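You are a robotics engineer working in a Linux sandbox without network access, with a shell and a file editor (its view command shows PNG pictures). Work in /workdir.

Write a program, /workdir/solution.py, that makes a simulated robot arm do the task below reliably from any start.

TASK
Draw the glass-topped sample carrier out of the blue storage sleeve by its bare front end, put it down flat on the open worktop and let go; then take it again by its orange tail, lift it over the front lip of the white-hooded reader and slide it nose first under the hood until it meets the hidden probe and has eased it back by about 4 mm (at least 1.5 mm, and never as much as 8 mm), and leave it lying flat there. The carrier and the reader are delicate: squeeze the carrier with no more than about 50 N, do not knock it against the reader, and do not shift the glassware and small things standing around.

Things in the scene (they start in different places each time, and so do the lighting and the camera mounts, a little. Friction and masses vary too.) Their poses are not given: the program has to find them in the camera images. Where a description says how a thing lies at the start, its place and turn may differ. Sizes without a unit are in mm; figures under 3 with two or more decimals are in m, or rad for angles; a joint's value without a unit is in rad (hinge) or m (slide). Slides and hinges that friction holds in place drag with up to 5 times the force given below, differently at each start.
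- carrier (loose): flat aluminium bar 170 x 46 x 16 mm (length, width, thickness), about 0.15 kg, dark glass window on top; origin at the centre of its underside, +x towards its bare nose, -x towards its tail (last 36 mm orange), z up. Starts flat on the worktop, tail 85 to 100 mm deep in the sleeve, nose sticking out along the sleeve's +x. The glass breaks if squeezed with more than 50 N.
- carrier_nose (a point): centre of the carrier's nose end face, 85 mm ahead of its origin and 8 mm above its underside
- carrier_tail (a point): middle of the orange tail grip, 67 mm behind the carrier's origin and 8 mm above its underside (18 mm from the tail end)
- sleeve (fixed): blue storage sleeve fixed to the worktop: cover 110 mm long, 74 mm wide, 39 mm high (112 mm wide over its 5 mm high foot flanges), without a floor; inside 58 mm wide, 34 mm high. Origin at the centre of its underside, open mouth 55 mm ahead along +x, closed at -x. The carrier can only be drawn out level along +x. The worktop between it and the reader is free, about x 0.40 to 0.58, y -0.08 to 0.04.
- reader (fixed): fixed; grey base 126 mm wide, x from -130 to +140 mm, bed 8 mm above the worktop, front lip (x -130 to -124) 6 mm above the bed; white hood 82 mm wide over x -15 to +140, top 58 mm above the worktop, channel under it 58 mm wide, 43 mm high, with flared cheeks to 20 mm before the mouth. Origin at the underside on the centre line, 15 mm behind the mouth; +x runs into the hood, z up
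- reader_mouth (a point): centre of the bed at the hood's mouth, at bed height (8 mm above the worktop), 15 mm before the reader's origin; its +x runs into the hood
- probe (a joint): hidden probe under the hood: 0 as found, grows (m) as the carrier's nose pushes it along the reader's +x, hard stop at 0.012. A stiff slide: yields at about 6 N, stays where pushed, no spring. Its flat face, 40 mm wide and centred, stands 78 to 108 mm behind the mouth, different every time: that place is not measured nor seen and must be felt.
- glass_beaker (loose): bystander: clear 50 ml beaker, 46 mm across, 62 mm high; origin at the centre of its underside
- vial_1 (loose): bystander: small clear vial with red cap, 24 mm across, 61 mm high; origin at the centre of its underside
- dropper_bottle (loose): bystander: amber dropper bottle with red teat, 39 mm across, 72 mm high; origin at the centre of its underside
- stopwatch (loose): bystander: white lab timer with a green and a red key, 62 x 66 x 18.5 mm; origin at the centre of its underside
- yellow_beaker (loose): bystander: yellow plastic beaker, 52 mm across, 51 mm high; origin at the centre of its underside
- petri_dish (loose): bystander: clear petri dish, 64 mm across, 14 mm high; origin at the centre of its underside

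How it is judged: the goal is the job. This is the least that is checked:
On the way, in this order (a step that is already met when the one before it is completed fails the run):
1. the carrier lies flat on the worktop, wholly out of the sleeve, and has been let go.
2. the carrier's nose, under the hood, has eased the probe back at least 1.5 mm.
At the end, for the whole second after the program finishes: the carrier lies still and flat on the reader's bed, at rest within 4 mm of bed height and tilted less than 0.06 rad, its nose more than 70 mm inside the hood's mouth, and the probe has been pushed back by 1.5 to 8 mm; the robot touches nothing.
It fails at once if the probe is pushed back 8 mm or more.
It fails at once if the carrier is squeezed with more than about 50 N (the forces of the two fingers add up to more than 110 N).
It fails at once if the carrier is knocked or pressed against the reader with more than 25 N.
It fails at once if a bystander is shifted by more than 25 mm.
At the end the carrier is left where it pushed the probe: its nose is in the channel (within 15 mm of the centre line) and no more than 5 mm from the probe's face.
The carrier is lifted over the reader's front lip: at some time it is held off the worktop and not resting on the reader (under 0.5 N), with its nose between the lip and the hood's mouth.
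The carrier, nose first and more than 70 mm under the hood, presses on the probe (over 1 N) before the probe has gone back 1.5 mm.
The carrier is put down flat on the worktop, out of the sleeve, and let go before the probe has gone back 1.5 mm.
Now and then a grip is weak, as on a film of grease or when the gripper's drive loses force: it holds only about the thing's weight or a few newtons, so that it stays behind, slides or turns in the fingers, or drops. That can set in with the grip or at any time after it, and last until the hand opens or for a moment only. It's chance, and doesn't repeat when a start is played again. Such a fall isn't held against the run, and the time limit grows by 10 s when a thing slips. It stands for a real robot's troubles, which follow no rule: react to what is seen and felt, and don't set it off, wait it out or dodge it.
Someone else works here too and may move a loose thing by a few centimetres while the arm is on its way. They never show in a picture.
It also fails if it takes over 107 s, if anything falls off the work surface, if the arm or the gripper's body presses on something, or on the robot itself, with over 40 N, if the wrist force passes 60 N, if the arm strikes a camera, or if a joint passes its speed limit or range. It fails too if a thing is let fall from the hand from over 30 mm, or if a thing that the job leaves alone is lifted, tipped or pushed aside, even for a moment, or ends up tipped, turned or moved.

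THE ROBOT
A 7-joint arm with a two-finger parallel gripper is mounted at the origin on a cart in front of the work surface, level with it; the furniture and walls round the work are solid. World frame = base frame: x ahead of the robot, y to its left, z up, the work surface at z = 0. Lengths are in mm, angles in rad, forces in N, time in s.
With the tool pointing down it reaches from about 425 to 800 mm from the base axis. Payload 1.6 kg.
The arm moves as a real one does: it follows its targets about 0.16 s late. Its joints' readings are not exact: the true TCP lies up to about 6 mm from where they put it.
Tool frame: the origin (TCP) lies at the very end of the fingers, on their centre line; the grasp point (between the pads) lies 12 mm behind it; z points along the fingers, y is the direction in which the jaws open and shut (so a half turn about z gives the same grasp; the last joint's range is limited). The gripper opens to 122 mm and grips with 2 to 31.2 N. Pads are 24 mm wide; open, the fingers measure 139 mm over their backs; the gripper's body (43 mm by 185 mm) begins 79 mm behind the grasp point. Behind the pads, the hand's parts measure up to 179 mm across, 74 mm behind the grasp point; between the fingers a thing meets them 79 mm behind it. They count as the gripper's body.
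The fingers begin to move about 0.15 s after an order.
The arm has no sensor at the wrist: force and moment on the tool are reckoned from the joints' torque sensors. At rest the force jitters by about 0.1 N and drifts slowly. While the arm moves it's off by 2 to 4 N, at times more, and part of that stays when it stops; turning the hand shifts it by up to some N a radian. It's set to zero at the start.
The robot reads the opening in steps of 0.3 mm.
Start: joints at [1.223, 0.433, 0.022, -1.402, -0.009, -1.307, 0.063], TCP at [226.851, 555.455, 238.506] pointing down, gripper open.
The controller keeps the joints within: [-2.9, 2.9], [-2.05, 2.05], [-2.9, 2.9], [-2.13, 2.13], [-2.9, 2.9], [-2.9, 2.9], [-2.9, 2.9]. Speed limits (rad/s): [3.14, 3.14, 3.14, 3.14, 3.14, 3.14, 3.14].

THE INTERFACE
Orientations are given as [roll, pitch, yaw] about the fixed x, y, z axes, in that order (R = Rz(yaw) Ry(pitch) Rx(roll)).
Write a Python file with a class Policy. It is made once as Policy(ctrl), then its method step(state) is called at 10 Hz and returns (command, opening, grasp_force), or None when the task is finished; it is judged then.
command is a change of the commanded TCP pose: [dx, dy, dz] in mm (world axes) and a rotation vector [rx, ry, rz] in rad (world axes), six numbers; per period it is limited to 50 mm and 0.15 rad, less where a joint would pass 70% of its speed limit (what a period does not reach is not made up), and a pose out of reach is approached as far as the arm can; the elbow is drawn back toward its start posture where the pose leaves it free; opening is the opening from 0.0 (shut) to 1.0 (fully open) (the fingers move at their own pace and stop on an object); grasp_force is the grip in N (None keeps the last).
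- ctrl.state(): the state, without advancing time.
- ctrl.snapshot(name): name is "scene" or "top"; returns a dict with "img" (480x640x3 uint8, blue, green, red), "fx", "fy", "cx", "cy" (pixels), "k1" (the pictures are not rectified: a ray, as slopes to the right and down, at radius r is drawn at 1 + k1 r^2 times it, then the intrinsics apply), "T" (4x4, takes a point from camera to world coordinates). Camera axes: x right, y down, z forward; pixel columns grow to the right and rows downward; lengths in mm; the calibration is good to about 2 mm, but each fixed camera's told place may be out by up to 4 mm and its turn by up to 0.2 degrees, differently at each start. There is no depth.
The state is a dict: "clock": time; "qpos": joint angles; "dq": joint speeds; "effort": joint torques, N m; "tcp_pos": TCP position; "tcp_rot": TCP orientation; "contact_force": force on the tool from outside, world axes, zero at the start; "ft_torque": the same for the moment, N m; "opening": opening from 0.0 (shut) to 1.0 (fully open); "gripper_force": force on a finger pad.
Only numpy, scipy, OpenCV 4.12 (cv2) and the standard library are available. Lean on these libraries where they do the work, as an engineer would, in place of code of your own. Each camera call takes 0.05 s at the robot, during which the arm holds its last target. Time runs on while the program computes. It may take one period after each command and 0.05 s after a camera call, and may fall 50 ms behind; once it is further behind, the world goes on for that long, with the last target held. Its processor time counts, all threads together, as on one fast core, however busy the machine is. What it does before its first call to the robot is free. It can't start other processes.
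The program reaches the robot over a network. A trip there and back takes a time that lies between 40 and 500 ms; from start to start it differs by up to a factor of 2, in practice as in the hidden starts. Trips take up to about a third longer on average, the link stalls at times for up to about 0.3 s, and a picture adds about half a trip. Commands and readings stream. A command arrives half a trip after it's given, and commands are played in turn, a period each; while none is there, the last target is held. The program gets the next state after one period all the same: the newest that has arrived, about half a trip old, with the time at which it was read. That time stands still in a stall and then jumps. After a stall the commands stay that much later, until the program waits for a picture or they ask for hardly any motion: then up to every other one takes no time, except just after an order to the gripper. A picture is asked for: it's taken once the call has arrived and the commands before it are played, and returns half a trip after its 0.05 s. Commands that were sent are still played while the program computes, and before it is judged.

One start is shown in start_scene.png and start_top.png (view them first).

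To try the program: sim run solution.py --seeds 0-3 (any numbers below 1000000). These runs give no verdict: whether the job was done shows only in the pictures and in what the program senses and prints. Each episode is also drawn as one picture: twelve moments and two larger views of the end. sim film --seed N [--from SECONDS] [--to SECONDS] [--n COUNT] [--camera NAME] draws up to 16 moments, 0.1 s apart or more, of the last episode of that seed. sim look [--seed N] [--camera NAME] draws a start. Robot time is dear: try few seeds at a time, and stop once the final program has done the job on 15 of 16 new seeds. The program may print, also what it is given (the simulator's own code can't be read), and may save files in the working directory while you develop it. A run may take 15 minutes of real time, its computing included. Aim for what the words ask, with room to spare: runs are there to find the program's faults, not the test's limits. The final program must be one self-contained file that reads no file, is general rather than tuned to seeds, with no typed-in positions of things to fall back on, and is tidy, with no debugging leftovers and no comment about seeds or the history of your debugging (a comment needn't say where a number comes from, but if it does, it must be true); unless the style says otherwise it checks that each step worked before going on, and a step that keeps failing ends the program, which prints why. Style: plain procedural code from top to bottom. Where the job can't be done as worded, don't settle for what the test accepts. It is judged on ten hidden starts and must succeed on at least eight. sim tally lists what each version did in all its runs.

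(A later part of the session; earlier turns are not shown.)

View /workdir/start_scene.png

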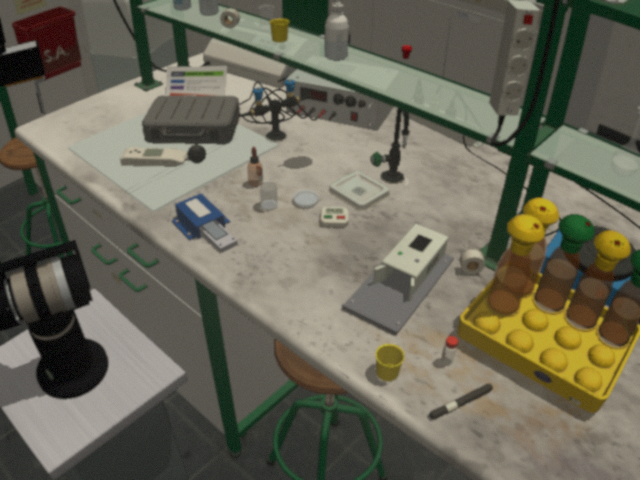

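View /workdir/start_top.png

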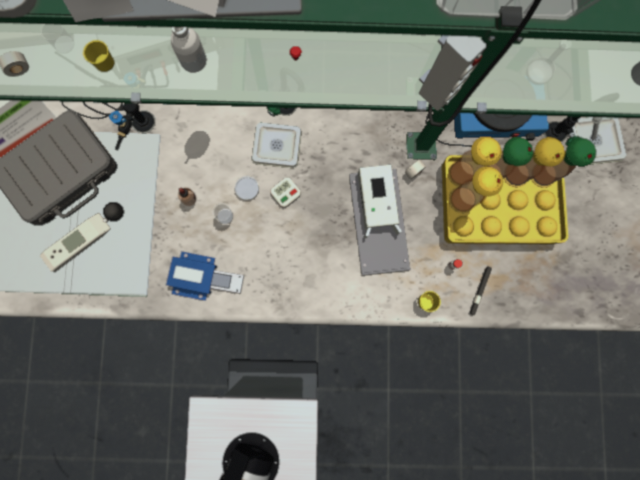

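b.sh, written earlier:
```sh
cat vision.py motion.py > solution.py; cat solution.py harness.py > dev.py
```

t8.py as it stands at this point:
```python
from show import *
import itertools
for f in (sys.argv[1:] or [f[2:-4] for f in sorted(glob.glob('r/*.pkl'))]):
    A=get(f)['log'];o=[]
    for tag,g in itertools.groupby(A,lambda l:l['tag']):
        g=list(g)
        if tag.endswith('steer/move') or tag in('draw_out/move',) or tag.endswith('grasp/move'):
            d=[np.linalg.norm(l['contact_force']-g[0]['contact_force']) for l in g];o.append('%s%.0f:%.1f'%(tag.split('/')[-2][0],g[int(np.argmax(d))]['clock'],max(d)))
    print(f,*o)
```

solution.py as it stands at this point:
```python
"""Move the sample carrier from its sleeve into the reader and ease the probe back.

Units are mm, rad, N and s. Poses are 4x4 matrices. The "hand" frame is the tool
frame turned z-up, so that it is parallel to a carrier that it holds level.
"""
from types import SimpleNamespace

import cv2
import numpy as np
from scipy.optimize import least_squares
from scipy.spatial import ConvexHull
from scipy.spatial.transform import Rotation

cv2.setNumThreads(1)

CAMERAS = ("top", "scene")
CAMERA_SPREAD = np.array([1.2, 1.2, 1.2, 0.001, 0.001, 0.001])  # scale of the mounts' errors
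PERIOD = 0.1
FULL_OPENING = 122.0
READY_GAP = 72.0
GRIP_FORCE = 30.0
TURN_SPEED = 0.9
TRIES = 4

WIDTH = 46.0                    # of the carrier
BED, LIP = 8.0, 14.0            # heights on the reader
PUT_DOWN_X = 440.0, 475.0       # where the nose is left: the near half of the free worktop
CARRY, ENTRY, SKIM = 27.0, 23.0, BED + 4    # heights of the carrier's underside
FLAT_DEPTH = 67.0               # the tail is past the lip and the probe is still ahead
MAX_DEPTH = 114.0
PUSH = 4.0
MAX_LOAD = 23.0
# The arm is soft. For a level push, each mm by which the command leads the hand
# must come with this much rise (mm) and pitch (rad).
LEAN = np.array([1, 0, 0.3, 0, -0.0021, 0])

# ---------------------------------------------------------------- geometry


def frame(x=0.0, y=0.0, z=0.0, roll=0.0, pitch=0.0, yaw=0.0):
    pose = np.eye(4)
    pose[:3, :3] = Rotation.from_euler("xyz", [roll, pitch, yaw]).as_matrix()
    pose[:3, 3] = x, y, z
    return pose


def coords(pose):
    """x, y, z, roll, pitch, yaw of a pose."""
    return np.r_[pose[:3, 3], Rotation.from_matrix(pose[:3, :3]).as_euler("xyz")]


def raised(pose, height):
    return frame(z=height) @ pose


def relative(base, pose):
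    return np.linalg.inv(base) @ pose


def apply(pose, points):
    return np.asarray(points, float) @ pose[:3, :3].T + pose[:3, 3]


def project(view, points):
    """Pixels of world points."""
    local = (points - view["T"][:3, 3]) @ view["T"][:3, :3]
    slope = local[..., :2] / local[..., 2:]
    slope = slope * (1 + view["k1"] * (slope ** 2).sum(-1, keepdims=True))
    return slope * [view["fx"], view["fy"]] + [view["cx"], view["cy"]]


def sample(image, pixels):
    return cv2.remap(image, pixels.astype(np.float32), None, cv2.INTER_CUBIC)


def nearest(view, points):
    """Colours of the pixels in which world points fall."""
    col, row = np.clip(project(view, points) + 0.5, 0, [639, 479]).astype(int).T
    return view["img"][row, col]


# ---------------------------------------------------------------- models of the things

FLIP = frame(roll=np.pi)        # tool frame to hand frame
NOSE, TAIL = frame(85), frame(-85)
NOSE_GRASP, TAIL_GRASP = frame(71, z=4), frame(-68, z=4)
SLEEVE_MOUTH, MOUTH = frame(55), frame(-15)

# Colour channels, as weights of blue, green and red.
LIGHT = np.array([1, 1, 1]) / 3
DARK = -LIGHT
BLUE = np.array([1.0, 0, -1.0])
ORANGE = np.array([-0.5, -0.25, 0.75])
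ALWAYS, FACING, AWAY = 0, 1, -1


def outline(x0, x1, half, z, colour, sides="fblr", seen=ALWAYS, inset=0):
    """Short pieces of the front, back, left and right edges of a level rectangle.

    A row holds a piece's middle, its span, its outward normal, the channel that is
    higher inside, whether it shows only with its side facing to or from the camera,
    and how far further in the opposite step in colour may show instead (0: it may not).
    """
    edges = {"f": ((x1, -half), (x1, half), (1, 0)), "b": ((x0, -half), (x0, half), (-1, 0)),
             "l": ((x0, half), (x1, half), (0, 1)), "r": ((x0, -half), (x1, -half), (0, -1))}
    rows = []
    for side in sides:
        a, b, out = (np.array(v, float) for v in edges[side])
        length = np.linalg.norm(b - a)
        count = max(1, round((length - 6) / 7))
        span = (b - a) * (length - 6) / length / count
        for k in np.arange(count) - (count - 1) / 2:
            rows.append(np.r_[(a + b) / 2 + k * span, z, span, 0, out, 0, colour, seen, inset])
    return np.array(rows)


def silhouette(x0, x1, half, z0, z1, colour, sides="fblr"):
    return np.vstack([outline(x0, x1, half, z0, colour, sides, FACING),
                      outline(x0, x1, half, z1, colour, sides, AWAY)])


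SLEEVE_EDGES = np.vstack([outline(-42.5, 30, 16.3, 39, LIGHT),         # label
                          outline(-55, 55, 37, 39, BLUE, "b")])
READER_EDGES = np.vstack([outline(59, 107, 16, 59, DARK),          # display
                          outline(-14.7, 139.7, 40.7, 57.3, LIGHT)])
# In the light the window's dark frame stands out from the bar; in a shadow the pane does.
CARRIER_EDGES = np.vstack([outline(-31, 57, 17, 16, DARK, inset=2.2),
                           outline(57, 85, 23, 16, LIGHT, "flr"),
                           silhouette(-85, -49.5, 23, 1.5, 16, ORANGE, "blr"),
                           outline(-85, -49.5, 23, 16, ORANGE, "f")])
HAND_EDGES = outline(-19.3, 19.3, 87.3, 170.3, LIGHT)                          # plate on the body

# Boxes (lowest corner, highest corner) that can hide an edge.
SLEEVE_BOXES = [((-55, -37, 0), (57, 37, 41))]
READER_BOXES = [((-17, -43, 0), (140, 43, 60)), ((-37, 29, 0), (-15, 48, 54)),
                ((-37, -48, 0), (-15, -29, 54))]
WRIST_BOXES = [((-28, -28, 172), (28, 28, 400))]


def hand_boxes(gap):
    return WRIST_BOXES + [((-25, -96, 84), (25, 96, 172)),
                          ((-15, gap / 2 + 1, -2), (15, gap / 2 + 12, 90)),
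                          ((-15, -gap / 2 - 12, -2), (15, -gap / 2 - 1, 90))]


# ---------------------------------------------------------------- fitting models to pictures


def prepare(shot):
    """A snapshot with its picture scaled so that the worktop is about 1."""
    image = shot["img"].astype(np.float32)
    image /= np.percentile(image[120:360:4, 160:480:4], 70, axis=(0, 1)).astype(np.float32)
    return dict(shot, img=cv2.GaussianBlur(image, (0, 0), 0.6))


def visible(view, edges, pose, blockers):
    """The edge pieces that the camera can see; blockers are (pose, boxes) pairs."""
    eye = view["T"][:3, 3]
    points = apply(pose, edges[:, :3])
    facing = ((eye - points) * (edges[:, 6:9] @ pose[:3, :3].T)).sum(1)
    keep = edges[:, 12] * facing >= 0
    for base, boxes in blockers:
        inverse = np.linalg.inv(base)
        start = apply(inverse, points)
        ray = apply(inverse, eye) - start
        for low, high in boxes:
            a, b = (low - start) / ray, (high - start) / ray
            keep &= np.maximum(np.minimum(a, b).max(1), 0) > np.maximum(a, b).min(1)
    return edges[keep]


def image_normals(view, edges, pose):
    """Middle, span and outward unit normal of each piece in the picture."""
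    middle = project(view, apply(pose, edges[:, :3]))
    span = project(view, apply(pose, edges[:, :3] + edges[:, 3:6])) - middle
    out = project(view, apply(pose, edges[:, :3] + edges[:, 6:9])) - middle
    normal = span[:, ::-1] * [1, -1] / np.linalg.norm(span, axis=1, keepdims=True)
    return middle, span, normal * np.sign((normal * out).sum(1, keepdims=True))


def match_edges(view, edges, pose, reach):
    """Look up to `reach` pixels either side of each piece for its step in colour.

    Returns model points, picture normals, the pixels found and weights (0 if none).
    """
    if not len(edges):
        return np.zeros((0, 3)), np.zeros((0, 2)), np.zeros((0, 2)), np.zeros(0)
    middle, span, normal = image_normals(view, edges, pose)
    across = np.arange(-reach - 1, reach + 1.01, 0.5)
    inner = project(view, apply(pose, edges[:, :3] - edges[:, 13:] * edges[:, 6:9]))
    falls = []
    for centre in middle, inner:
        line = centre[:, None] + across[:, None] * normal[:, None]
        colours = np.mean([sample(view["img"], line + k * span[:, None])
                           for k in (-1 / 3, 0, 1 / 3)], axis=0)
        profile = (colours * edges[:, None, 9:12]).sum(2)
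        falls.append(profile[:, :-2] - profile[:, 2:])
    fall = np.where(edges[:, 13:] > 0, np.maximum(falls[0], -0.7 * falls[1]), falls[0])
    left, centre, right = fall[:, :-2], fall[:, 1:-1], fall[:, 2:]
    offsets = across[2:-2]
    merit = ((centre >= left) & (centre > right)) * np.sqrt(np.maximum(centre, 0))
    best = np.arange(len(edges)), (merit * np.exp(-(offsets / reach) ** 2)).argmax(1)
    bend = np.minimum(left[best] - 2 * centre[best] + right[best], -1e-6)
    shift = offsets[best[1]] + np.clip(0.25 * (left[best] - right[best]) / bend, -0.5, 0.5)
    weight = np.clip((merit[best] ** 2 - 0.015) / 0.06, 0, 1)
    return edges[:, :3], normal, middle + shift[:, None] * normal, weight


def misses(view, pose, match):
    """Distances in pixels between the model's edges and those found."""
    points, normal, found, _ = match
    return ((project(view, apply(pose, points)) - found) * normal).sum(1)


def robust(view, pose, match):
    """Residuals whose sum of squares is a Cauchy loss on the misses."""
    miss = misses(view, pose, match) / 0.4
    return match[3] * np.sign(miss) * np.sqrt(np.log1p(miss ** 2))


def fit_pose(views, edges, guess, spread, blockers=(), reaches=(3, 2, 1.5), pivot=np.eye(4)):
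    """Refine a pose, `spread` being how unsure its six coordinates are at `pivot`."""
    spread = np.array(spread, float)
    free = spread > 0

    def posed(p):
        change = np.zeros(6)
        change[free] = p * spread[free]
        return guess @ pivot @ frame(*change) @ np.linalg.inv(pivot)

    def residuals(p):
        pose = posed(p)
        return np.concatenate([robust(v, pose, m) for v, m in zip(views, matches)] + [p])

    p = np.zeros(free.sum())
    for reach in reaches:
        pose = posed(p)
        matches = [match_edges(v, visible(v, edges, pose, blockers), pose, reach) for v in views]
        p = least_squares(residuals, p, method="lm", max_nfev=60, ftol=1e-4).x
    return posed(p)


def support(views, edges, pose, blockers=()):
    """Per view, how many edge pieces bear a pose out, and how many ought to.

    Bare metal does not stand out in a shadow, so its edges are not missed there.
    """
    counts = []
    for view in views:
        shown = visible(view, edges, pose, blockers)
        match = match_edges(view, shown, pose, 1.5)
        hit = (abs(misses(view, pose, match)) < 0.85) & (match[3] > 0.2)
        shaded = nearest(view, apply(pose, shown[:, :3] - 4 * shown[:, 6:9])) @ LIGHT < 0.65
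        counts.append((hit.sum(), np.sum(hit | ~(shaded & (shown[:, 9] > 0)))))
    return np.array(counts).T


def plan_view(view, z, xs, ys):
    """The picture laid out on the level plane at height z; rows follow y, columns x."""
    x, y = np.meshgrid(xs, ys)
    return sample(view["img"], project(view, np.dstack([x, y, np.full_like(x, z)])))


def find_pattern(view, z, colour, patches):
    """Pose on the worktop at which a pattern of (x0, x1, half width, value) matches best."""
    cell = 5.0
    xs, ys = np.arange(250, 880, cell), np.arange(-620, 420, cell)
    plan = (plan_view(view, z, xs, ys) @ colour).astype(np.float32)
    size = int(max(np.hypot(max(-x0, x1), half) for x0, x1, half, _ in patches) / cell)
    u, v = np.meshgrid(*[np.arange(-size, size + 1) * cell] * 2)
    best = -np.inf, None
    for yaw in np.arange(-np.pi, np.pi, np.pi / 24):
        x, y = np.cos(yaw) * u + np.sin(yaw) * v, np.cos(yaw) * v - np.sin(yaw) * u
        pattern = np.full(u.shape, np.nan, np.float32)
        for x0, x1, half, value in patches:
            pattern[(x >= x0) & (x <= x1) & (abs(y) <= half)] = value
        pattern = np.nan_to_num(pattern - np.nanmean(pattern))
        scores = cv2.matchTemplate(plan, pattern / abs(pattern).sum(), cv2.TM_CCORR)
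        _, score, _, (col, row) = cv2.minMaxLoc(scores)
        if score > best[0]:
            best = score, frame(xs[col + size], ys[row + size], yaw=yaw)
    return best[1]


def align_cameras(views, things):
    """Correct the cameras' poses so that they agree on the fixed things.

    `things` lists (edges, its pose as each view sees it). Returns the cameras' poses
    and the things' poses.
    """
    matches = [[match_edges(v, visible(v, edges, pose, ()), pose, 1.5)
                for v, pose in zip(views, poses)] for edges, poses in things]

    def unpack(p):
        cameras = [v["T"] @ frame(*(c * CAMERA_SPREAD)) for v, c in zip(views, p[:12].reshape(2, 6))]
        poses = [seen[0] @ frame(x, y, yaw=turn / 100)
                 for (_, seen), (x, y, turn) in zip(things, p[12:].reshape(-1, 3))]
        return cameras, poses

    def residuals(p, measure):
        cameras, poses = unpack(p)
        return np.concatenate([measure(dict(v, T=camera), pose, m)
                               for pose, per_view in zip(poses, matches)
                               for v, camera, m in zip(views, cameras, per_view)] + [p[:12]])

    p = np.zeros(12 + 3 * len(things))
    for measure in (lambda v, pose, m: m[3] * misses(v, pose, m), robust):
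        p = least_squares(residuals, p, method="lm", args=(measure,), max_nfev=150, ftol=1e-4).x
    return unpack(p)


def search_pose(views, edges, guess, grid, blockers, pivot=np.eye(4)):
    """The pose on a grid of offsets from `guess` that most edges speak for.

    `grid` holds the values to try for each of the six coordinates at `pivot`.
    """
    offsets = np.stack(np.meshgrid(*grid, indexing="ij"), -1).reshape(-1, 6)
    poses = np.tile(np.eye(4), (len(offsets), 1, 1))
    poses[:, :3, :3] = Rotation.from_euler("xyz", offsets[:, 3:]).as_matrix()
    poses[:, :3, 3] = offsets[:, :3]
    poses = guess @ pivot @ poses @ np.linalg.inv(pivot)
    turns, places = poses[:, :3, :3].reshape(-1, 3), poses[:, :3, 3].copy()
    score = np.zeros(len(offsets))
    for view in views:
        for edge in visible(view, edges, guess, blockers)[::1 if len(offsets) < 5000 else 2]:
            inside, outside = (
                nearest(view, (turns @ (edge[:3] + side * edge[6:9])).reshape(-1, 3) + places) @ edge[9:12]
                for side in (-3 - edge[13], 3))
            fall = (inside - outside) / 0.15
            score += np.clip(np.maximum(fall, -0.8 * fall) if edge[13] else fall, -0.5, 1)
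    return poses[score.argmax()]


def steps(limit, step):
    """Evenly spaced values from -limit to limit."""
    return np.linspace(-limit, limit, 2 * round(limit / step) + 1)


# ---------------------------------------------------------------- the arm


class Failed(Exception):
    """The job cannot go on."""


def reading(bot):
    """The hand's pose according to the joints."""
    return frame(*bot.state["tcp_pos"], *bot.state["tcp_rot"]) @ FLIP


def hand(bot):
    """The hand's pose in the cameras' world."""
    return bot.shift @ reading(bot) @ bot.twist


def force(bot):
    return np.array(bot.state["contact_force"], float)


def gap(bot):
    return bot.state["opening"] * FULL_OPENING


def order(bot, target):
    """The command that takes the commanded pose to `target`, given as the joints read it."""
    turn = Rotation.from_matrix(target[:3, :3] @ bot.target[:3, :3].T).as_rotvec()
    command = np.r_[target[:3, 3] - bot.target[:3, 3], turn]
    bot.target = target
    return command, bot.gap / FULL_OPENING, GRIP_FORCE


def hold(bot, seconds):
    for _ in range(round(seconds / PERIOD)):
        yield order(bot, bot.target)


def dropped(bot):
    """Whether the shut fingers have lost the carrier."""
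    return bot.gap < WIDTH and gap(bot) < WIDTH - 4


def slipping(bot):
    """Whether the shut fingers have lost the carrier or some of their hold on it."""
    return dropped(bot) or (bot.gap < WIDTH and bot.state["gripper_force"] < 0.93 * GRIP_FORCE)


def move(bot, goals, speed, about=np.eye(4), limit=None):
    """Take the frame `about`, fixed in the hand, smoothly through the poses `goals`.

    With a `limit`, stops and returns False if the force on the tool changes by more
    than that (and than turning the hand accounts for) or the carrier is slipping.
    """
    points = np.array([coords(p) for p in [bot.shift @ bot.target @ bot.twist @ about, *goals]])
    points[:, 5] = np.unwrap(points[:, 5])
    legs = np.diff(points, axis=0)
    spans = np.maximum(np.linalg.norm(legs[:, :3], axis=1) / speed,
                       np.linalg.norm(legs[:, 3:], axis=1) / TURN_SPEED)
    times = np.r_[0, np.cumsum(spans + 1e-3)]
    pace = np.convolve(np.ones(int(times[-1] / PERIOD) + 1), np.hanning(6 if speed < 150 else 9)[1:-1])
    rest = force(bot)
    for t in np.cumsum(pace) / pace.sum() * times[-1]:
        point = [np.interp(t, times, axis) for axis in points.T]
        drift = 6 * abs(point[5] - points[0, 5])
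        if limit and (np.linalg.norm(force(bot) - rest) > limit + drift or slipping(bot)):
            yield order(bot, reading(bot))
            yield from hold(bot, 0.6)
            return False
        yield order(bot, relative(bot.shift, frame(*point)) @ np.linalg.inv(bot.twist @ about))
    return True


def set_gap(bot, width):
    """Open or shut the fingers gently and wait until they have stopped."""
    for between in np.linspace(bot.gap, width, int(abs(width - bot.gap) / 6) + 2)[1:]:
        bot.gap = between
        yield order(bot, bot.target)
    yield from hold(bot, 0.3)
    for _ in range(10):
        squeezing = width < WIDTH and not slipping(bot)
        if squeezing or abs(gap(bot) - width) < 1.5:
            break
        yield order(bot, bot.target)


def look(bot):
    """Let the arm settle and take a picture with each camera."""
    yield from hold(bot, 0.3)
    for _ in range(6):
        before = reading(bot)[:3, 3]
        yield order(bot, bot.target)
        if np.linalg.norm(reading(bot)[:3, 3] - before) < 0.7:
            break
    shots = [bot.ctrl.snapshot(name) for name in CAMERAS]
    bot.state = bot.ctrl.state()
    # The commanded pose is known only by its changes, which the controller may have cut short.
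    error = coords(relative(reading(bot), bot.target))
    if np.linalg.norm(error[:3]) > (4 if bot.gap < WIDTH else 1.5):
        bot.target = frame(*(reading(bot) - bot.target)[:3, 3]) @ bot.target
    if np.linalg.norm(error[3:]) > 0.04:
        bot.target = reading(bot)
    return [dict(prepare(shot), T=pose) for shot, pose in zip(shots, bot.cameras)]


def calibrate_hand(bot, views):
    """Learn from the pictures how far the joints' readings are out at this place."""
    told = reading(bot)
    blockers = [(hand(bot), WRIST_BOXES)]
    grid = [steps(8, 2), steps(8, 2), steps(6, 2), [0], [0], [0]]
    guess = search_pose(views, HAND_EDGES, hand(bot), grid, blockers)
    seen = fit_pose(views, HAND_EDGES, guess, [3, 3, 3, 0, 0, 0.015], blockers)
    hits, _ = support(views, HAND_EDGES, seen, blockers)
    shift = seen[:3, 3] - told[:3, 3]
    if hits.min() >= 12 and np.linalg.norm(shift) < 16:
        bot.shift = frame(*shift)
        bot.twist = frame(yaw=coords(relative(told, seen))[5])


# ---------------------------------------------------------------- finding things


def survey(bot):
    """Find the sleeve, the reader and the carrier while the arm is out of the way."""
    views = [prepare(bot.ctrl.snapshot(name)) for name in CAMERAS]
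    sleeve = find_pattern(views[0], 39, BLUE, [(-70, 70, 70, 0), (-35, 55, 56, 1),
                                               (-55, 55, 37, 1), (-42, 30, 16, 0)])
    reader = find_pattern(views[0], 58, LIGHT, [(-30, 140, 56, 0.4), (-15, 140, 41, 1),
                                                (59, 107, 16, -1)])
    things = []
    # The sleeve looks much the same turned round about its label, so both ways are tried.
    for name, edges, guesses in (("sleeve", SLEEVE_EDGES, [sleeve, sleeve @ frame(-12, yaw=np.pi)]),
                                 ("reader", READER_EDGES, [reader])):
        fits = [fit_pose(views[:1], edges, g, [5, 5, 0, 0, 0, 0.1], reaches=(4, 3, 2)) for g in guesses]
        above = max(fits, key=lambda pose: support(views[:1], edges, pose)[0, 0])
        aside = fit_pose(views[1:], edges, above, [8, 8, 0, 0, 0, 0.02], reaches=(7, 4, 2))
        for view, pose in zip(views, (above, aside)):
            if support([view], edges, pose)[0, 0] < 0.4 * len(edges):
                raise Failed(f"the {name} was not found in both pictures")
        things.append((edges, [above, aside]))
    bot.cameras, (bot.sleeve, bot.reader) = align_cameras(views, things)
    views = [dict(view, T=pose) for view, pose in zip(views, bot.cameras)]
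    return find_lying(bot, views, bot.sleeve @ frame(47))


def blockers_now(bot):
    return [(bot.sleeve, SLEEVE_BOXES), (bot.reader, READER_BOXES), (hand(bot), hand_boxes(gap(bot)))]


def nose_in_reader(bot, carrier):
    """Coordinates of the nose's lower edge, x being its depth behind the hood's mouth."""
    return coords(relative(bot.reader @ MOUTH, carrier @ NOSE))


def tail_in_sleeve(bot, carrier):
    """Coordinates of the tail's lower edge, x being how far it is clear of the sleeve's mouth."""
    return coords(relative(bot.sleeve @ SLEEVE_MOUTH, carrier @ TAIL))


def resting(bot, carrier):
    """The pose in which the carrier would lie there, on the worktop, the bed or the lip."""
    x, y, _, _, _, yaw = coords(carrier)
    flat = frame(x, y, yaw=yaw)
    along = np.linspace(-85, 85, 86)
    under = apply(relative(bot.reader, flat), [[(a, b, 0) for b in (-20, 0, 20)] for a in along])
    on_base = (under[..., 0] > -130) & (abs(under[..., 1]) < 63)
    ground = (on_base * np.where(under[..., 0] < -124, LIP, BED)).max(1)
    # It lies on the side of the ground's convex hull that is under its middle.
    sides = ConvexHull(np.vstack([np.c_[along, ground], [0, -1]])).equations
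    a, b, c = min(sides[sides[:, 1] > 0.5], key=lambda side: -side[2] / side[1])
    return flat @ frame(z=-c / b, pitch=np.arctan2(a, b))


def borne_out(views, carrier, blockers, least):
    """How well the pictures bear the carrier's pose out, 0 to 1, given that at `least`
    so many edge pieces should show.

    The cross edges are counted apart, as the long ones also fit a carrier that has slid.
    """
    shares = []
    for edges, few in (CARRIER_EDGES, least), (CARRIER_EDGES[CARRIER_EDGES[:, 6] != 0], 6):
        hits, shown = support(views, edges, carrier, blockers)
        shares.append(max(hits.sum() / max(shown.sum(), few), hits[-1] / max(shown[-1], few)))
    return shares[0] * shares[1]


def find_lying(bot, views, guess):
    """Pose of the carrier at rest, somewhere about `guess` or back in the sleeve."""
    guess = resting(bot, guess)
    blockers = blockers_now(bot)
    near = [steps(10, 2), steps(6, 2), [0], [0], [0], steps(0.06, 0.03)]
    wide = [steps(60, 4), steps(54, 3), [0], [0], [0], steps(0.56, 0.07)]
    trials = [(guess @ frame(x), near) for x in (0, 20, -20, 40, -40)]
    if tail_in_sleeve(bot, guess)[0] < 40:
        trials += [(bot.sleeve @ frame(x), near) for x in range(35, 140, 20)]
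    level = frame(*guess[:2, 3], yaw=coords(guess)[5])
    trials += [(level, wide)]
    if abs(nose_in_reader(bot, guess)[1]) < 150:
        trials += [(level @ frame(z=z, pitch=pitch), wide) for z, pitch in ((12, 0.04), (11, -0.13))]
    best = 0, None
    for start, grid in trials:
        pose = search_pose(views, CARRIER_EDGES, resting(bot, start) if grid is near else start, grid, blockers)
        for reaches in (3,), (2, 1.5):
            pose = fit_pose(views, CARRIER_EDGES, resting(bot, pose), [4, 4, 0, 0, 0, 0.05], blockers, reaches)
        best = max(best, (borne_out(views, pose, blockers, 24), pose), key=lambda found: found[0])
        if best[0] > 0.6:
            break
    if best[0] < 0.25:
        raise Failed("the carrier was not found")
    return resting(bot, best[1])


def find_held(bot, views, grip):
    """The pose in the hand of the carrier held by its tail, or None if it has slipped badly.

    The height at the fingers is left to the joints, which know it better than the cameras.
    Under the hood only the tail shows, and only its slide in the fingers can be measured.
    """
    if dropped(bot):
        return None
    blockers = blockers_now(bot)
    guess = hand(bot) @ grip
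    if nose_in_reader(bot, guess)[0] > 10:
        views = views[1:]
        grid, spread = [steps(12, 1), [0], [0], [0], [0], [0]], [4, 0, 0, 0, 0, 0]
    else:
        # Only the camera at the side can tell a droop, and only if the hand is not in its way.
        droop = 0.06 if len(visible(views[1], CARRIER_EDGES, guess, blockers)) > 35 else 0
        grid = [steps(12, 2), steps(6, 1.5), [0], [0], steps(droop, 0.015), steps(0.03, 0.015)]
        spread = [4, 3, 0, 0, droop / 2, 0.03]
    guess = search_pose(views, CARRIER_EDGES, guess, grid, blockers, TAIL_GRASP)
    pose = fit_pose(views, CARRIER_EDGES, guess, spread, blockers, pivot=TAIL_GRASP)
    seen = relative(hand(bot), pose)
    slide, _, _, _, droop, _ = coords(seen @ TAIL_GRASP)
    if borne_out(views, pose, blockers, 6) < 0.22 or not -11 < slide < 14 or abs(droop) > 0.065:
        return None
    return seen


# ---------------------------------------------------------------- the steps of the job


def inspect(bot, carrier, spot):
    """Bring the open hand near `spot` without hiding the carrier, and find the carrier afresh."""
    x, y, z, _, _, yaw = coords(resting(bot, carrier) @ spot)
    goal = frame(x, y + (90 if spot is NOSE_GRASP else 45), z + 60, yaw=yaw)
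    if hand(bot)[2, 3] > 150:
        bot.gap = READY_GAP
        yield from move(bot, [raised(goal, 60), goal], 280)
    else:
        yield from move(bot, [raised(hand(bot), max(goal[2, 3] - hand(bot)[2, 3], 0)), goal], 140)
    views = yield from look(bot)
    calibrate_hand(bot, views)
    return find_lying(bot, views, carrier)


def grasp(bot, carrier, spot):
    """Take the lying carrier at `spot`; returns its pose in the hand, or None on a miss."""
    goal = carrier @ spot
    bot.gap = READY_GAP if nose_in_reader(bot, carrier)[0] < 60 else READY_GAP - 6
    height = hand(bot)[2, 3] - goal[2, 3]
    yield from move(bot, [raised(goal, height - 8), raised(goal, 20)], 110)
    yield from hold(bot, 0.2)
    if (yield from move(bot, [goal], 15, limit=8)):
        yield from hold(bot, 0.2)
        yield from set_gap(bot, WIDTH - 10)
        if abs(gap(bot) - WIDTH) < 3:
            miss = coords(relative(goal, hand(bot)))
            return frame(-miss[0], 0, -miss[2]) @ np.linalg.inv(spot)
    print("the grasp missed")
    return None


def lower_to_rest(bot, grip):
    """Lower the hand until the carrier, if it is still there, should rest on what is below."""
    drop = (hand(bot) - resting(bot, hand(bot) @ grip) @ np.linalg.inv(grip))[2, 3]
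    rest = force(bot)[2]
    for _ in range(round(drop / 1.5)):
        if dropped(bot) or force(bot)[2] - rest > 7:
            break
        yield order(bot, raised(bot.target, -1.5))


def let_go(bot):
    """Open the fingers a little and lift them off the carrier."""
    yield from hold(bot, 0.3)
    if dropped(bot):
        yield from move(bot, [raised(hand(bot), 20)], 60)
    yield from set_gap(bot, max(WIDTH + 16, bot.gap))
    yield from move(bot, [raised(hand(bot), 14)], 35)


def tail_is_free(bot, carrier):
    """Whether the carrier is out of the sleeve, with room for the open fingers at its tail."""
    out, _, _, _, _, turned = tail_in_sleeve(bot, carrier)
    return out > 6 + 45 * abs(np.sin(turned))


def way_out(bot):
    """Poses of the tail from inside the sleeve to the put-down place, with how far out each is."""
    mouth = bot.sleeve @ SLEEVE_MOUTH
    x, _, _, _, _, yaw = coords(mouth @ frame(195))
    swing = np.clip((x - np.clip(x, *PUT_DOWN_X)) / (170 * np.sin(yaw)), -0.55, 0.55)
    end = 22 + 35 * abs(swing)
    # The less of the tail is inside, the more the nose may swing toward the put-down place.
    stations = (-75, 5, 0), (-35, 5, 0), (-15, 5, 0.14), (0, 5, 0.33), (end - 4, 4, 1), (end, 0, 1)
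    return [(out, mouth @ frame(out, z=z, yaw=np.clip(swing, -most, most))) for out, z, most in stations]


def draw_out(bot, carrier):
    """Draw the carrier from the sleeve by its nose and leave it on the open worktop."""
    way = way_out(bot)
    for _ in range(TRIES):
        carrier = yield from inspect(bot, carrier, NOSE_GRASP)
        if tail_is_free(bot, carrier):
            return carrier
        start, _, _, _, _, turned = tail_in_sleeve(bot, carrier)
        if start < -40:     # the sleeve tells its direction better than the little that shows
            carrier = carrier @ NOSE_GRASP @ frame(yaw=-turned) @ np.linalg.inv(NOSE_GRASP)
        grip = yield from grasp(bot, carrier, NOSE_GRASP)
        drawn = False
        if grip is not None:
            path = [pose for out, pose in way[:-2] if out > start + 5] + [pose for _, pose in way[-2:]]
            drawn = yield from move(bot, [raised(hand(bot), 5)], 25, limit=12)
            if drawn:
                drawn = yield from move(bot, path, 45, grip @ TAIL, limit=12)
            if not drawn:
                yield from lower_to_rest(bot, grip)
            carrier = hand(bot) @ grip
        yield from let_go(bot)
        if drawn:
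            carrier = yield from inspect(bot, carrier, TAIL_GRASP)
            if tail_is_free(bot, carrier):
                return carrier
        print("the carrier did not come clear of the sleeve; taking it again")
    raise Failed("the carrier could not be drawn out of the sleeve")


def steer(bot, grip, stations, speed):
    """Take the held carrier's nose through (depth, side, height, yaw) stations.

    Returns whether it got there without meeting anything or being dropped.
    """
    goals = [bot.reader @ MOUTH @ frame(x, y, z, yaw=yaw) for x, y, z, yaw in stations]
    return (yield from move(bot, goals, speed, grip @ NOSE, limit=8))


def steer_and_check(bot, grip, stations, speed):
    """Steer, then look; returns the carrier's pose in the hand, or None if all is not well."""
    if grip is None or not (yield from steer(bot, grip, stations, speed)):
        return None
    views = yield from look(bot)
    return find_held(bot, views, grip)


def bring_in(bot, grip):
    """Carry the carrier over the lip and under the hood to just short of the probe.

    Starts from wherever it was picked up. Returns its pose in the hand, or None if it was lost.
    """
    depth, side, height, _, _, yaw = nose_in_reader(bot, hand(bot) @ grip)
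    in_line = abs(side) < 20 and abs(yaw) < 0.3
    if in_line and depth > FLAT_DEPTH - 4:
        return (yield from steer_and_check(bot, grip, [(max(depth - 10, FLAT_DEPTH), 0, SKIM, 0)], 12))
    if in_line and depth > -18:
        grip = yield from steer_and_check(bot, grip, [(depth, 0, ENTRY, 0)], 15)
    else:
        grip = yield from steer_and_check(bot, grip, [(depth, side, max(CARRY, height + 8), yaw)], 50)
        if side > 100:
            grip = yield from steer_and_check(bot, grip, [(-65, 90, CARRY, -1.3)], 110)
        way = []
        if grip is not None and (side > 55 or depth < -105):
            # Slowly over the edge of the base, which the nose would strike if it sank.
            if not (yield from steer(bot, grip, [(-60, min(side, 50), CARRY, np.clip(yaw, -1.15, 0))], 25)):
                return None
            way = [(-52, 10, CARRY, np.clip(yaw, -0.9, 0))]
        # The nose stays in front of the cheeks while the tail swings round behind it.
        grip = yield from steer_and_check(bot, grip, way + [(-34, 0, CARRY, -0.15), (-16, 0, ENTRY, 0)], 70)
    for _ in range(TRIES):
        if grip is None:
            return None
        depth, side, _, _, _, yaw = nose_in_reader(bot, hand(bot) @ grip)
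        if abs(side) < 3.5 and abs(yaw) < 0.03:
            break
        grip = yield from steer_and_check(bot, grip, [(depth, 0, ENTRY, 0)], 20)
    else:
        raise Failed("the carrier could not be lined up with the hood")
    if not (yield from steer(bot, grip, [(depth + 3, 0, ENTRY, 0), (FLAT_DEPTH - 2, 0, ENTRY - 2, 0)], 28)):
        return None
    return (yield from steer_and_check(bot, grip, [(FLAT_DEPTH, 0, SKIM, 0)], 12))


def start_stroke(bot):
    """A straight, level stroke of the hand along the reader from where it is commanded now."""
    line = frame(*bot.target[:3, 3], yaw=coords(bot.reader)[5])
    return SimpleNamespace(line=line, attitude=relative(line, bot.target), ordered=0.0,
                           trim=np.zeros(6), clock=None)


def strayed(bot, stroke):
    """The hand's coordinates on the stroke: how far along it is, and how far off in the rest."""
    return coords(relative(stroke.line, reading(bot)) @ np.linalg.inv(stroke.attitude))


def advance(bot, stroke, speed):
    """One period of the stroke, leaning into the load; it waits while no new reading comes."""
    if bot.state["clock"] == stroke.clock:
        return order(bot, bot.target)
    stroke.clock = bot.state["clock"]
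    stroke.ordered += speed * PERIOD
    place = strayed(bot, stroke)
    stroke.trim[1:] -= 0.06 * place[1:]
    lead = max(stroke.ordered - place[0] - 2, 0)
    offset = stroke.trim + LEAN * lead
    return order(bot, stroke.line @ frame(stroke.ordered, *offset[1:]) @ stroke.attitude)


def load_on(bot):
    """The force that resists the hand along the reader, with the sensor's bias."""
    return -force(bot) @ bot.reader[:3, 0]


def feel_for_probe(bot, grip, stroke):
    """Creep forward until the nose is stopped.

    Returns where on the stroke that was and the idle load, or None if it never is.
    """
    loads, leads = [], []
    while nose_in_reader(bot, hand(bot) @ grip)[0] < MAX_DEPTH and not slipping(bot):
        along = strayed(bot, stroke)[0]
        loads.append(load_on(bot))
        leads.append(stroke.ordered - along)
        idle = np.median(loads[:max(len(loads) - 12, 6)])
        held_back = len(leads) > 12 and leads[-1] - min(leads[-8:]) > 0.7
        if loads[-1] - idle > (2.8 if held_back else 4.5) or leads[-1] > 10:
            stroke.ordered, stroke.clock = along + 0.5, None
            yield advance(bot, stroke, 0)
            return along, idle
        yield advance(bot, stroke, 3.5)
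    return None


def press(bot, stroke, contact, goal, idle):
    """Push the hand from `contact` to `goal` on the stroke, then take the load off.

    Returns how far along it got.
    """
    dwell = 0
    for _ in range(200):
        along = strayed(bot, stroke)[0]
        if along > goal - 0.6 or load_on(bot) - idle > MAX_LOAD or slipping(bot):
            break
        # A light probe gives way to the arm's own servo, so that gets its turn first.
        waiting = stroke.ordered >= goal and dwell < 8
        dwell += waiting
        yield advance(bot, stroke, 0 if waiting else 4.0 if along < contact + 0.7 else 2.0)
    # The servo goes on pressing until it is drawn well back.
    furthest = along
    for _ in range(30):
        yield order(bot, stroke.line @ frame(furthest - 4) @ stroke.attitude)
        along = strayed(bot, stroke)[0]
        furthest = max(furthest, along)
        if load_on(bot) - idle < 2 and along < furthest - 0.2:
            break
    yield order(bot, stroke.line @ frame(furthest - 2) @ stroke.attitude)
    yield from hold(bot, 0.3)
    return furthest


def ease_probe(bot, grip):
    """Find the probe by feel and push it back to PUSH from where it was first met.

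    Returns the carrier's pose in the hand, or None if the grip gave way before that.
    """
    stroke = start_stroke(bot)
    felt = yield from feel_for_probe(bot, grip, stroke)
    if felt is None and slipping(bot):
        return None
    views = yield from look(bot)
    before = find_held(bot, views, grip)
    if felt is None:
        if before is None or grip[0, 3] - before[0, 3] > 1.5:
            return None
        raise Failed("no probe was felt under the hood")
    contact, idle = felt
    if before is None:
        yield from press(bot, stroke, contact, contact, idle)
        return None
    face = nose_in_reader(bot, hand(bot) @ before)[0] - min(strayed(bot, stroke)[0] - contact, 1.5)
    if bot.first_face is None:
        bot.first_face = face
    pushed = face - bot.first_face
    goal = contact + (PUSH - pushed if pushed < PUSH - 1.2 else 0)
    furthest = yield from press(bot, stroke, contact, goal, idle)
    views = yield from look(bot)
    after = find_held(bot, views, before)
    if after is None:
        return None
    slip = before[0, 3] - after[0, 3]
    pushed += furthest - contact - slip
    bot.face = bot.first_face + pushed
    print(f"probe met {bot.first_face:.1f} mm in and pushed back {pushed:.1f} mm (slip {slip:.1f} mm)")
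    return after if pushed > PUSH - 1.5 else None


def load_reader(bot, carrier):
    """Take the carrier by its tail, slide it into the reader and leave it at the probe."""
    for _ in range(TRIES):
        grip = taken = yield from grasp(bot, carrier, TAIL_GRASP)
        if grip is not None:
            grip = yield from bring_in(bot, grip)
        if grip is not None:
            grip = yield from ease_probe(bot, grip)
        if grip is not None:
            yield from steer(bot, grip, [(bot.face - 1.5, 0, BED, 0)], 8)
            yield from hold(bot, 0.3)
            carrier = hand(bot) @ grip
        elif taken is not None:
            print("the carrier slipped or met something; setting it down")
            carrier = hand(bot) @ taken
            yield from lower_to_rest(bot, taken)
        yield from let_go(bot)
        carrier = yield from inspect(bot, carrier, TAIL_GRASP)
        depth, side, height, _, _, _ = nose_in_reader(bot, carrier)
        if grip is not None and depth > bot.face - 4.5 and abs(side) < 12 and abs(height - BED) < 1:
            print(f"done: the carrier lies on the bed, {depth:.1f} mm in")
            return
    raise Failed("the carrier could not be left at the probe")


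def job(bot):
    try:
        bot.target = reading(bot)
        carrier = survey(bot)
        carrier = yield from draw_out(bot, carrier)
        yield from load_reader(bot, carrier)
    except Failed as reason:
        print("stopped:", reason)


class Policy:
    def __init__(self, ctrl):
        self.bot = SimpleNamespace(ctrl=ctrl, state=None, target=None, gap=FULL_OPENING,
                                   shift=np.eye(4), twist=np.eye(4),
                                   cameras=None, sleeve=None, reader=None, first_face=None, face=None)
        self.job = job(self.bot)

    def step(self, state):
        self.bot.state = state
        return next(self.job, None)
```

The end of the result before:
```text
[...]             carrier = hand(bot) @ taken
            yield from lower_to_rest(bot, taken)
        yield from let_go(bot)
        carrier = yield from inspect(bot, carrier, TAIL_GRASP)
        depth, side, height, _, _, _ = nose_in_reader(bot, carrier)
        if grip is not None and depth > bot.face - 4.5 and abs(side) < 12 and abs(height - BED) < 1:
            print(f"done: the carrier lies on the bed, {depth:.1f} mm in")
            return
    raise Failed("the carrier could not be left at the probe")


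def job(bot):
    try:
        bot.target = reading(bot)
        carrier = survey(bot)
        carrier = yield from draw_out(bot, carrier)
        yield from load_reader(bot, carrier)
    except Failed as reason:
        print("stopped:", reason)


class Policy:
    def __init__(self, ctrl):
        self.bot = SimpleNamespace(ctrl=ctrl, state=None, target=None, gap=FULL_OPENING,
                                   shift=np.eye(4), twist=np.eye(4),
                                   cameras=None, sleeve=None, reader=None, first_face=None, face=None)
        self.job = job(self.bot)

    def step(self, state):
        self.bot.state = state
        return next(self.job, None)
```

```bash
cd /workdir; python3 - <<'E'
s=open('solution.py').read()
a=s.index("    if felt is None:\n        if before is None or");b=s.index("    face = nose_in_reader(bot, hand(bot) @ before)")
s=s[:a]+'''    firm = before is not None and abs(before[0, 3] - grip[0, 3]) < 1.5
    if felt is None:
        if firm:
            raise Failed("no probe was felt under the hood")
        return None
    contact, idle = felt
    if not firm:
        yield from press(bot, stroke, contact, contact, idle)
        return None
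'''+s[b:]
open('solution.py','w').write(s)
E
sh b.sh; cat > fault.py <<'E'


_PLAN={'3574_1233':[('drop','swing')],'3596_1348':[('weak','feel')],'3441_1414':[('blip','press')],'3596_1419':[('drop','insert')],
 '3614_1363':[('drop','draw'),('weak','lift')],'3352_1357':[('shift','tail'),('weak','press')],'3439_1550':[('blip','edge')],'3614_1248':[('drop','swing2')]}
_Q=Policy
_gr=grasp
def grasp(bot,carrier,spot):
    if _F.plan and _F.plan[0][0]=='shift' and spot is TAIL_GRASP:
        _F.plan.pop(0);print('FAULT shift');carrier=carrier@frame(5,25)
    return (yield from _gr(bot,carrier,spot))
_F=SimpleNamespace(plan=None,on=None,n=0)
class Policy(_Q):
    def step(s,st):
        if _F.on or _F.n>-6:st=dict(st,gripper_force=30.) if s.bot.gap<WIDTH and _F.plan is not None and st['gripper_force']<29 and st['opening']*122<53 else st
        r=_Q.step(s,st)
        if r is None:return r
        b=s.bot;tag=_L['log'][-1]['tag']
        if _F.plan is None:_F.plan=list(_PLAN['%d_%d'%tuple(abs(_L['shots'][0]['T'][:2,3])*10)]);_F.n=-10
        if _F.plan and not _F.on and b.gap<WIDTH:
            k,w=_F.plan[0];n=nose_in_reader(b,b.shift@b.target@b.twist@frame(68))
            hit={'swing':'bring_in' in tag and n[5]>-.85,'swing2':'bring_in' in tag and n[5]>-.4,'feel':'feel' in tag and n[0]>72,'press':'press' in tag and load_on(b)-_F.__dict__.get('i',0)>(9 if k=='blip' else 0),
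              'insert':'bring_in' in tag and n[0]>25 and n[5]>-.1,'draw':tag=='draw_out/move' and tail_in_sleeve(b,hand(b)@frame(-156+85))[0]>-55,'lift':'bring_in' in tag,'edge':'bring_in' in tag and n[1]<86,'tail':False}[w]
            if 'feel' in tag and 'i' not in _F.__dict__:_F.i=load_on(b)
            if hit:_F.plan.pop(0);_F.on=k;_F.n=6;print('FAULT',k,w,n)
        _F.n-=1
        if _F.on and (b.gap>WIDTH or (_F.on=='blip' and _F.n<0)):_F.on=None;_F.n=0
        if _F.on=='drop':
            if _F.n>0:return r[0],52/122,r[2]
            _F.on=None
        if _F.on in('weak','blip'):return r[0],r[1],2.
        return r
E
cat dev.py fault.py > devf.py; sim run devf.py --seeds 0-7 | grep -v drawn
```

```text
seed 0: ran (90.9 s, 1.93 s of it while the program computed)
  peaks (forces smoothed over 0.04 s; joint_speed as a share of its limit): {'wrist_N': 12.48, 'joint_speed': 0.48}
  printed:
    32.9 FAULT drop swing [-50.63   9.28  31.96   0.    -0.01  -0.84]
    34.8 the carrier slipped or met something; setting it down
    83.6 probe met 104.4 mm in and pushed back 3.7 mm (slip -0.0 mm)
    89.3 done: the carrier lies on the bed, 107.1 mm in
    log 3574_1233
seed 1: ran (77.66 s, 0.72 s of it while the program computed)
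  peaks (forces smoothed over 0.04 s; joint_speed as a share of its limit): {'wrist_N': 12.59, 'joint_speed': 0.34}
  printed:
    40.2 FAULT weak feel [72.07 -0.57 17.44  0.   -0.01  0.01]
    46.8 the carrier slipped or met something; setting it down
    71.0 probe met 87.6 mm in and pushed back 4.8 mm (slip -0.4 mm)
    76.2 done: the carrier lies on the bed, 91.2 mm in
    log 3596_1348
seed 2: ran (83.0 s, 1.59 s of it while the program computed)
  peaks (forces smoothed over 0.04 s; joint_speed as a share of its limit): {'wrist_N': 12.5, 'joint_speed': 0.36}
  printed:
    50.4 FAULT blip press [95.9  -2.   23.25  0.   -0.03 -0.  ]
    52.5 probe met 92.2 mm in and pushed back -0.8 mm (slip 8.7 mm)
    52.5 the carrier slipped or met something; setting it down
    76.3 probe met 92.2 mm in and pushed back 3.8 mm (slip 0.1 mm)
    81.4 done: the carrier lies on the bed, 95.6 mm in
    log 3441_1414
seed 3: ran (76.23 s, 1.16 s of it while the program computed)
  peaks (forces smoothed over 0.04 s; joint_speed as a share of its limit): {'wrist_N': 12.62, 'joint_speed': 0.35}
  printed:
    34.6 FAULT drop insert [27.04  0.26 27.99  0.   -0.01  0.01]
    36.2 the carrier slipped or met something; setting it down
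    69.4 probe met 91.2 mm in and pushed back 3.6 mm (slip 0.0 mm)
    74.7 done: the carrier lies on the bed, 93.6 mm in
    log 3596_1419
seed 4: ran (87.22 s, 1.18 s of it while the program computed)
  peaks (forces smoothed over 0.04 s; joint_speed as a share of its limit): {'wrist_N': 12.49, 'joint_speed': 0.36}
  printed:
    12.9 FAULT drop draw [-167.07   98.93    8.59    0.      0.     -1.72]
    19.4 the carrier did not come clear of the sleeve; taking it again
    36.6 FAULT weak lift [-154.37  180.42    4.62    0.      0.     -1.71]
    38.6 the carrier slipped or met something; setting it down
    80.5 probe met 92.3 mm in and pushed back 4.5 mm (slip -0.0 mm)
    85.7 done: the carrier lies on the bed, 95.7 mm in
    log 3614_1363
seed 5: ran (87.66 s, 2.87 s of it while the program computed)
  peaks (forces smoothed over 0.04 s; joint_speed as a share of its limit): {'wrist_N': 22.31, 'joint_speed': 0.58}
  printed:
    19.4 FAULT shift
    22.9 the grasp missed
    54.2 FAULT weak press [88.94 -2.47 17.56  0.01 -0.01  0.01]
    56.3 probe met 93.4 mm in and pushed back -0.7 mm (slip 5.5 mm)
    56.3 the carrier slipped or met something; setting it down
    79.9 probe met 93.4 mm in and pushed back 3.6 mm (slip 0.6 mm)
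    85.2 done: the carrier lies on the bed, 94.6 mm in
    log 3352_1357
seed 6: ran (82.4 s, 0.96 s of it while the program computed)
  peaks (forces smoothed over 0.04 s; joint_speed as a share of its limit): {'wrist_N': 16.23, 'joint_speed': 0.45}
  printed:
    27.8 FAULT blip edge [-64.57  83.55  32.54  -0.    -0.01  -1.27]
    29.9 the carrier slipped or met something; setting it down
    41.2 the carrier slipped or met something; setting it down
    75.9 probe met 78.2 mm in and pushed back 4.2 mm (slip 0.4 mm)
    81.0 done: the carrier lies on the bed, 81.8 mm in
    log 3439_1550
seed 7: ran (73.93 s, 1.45 s of it while the program computed)
  peaks (forces smoothed over 0.04 s; joint_speed as a share of its limit): {'wrist_N': 12.63, 'joint_speed': 0.39}
  printed:
    31.8 FAULT drop swing2 [-39.9    1.7   31.22  -0.    -0.    -0.39]
    33.8 the carrier slipped or met something; setting it down
    67.3 probe met 85.9 mm in and pushed back 3.6 mm (slip 0.2 mm)
    72.5 done: the carrier lies on the bed, 88.0 mm in
    log 3614_1248
8 run
```

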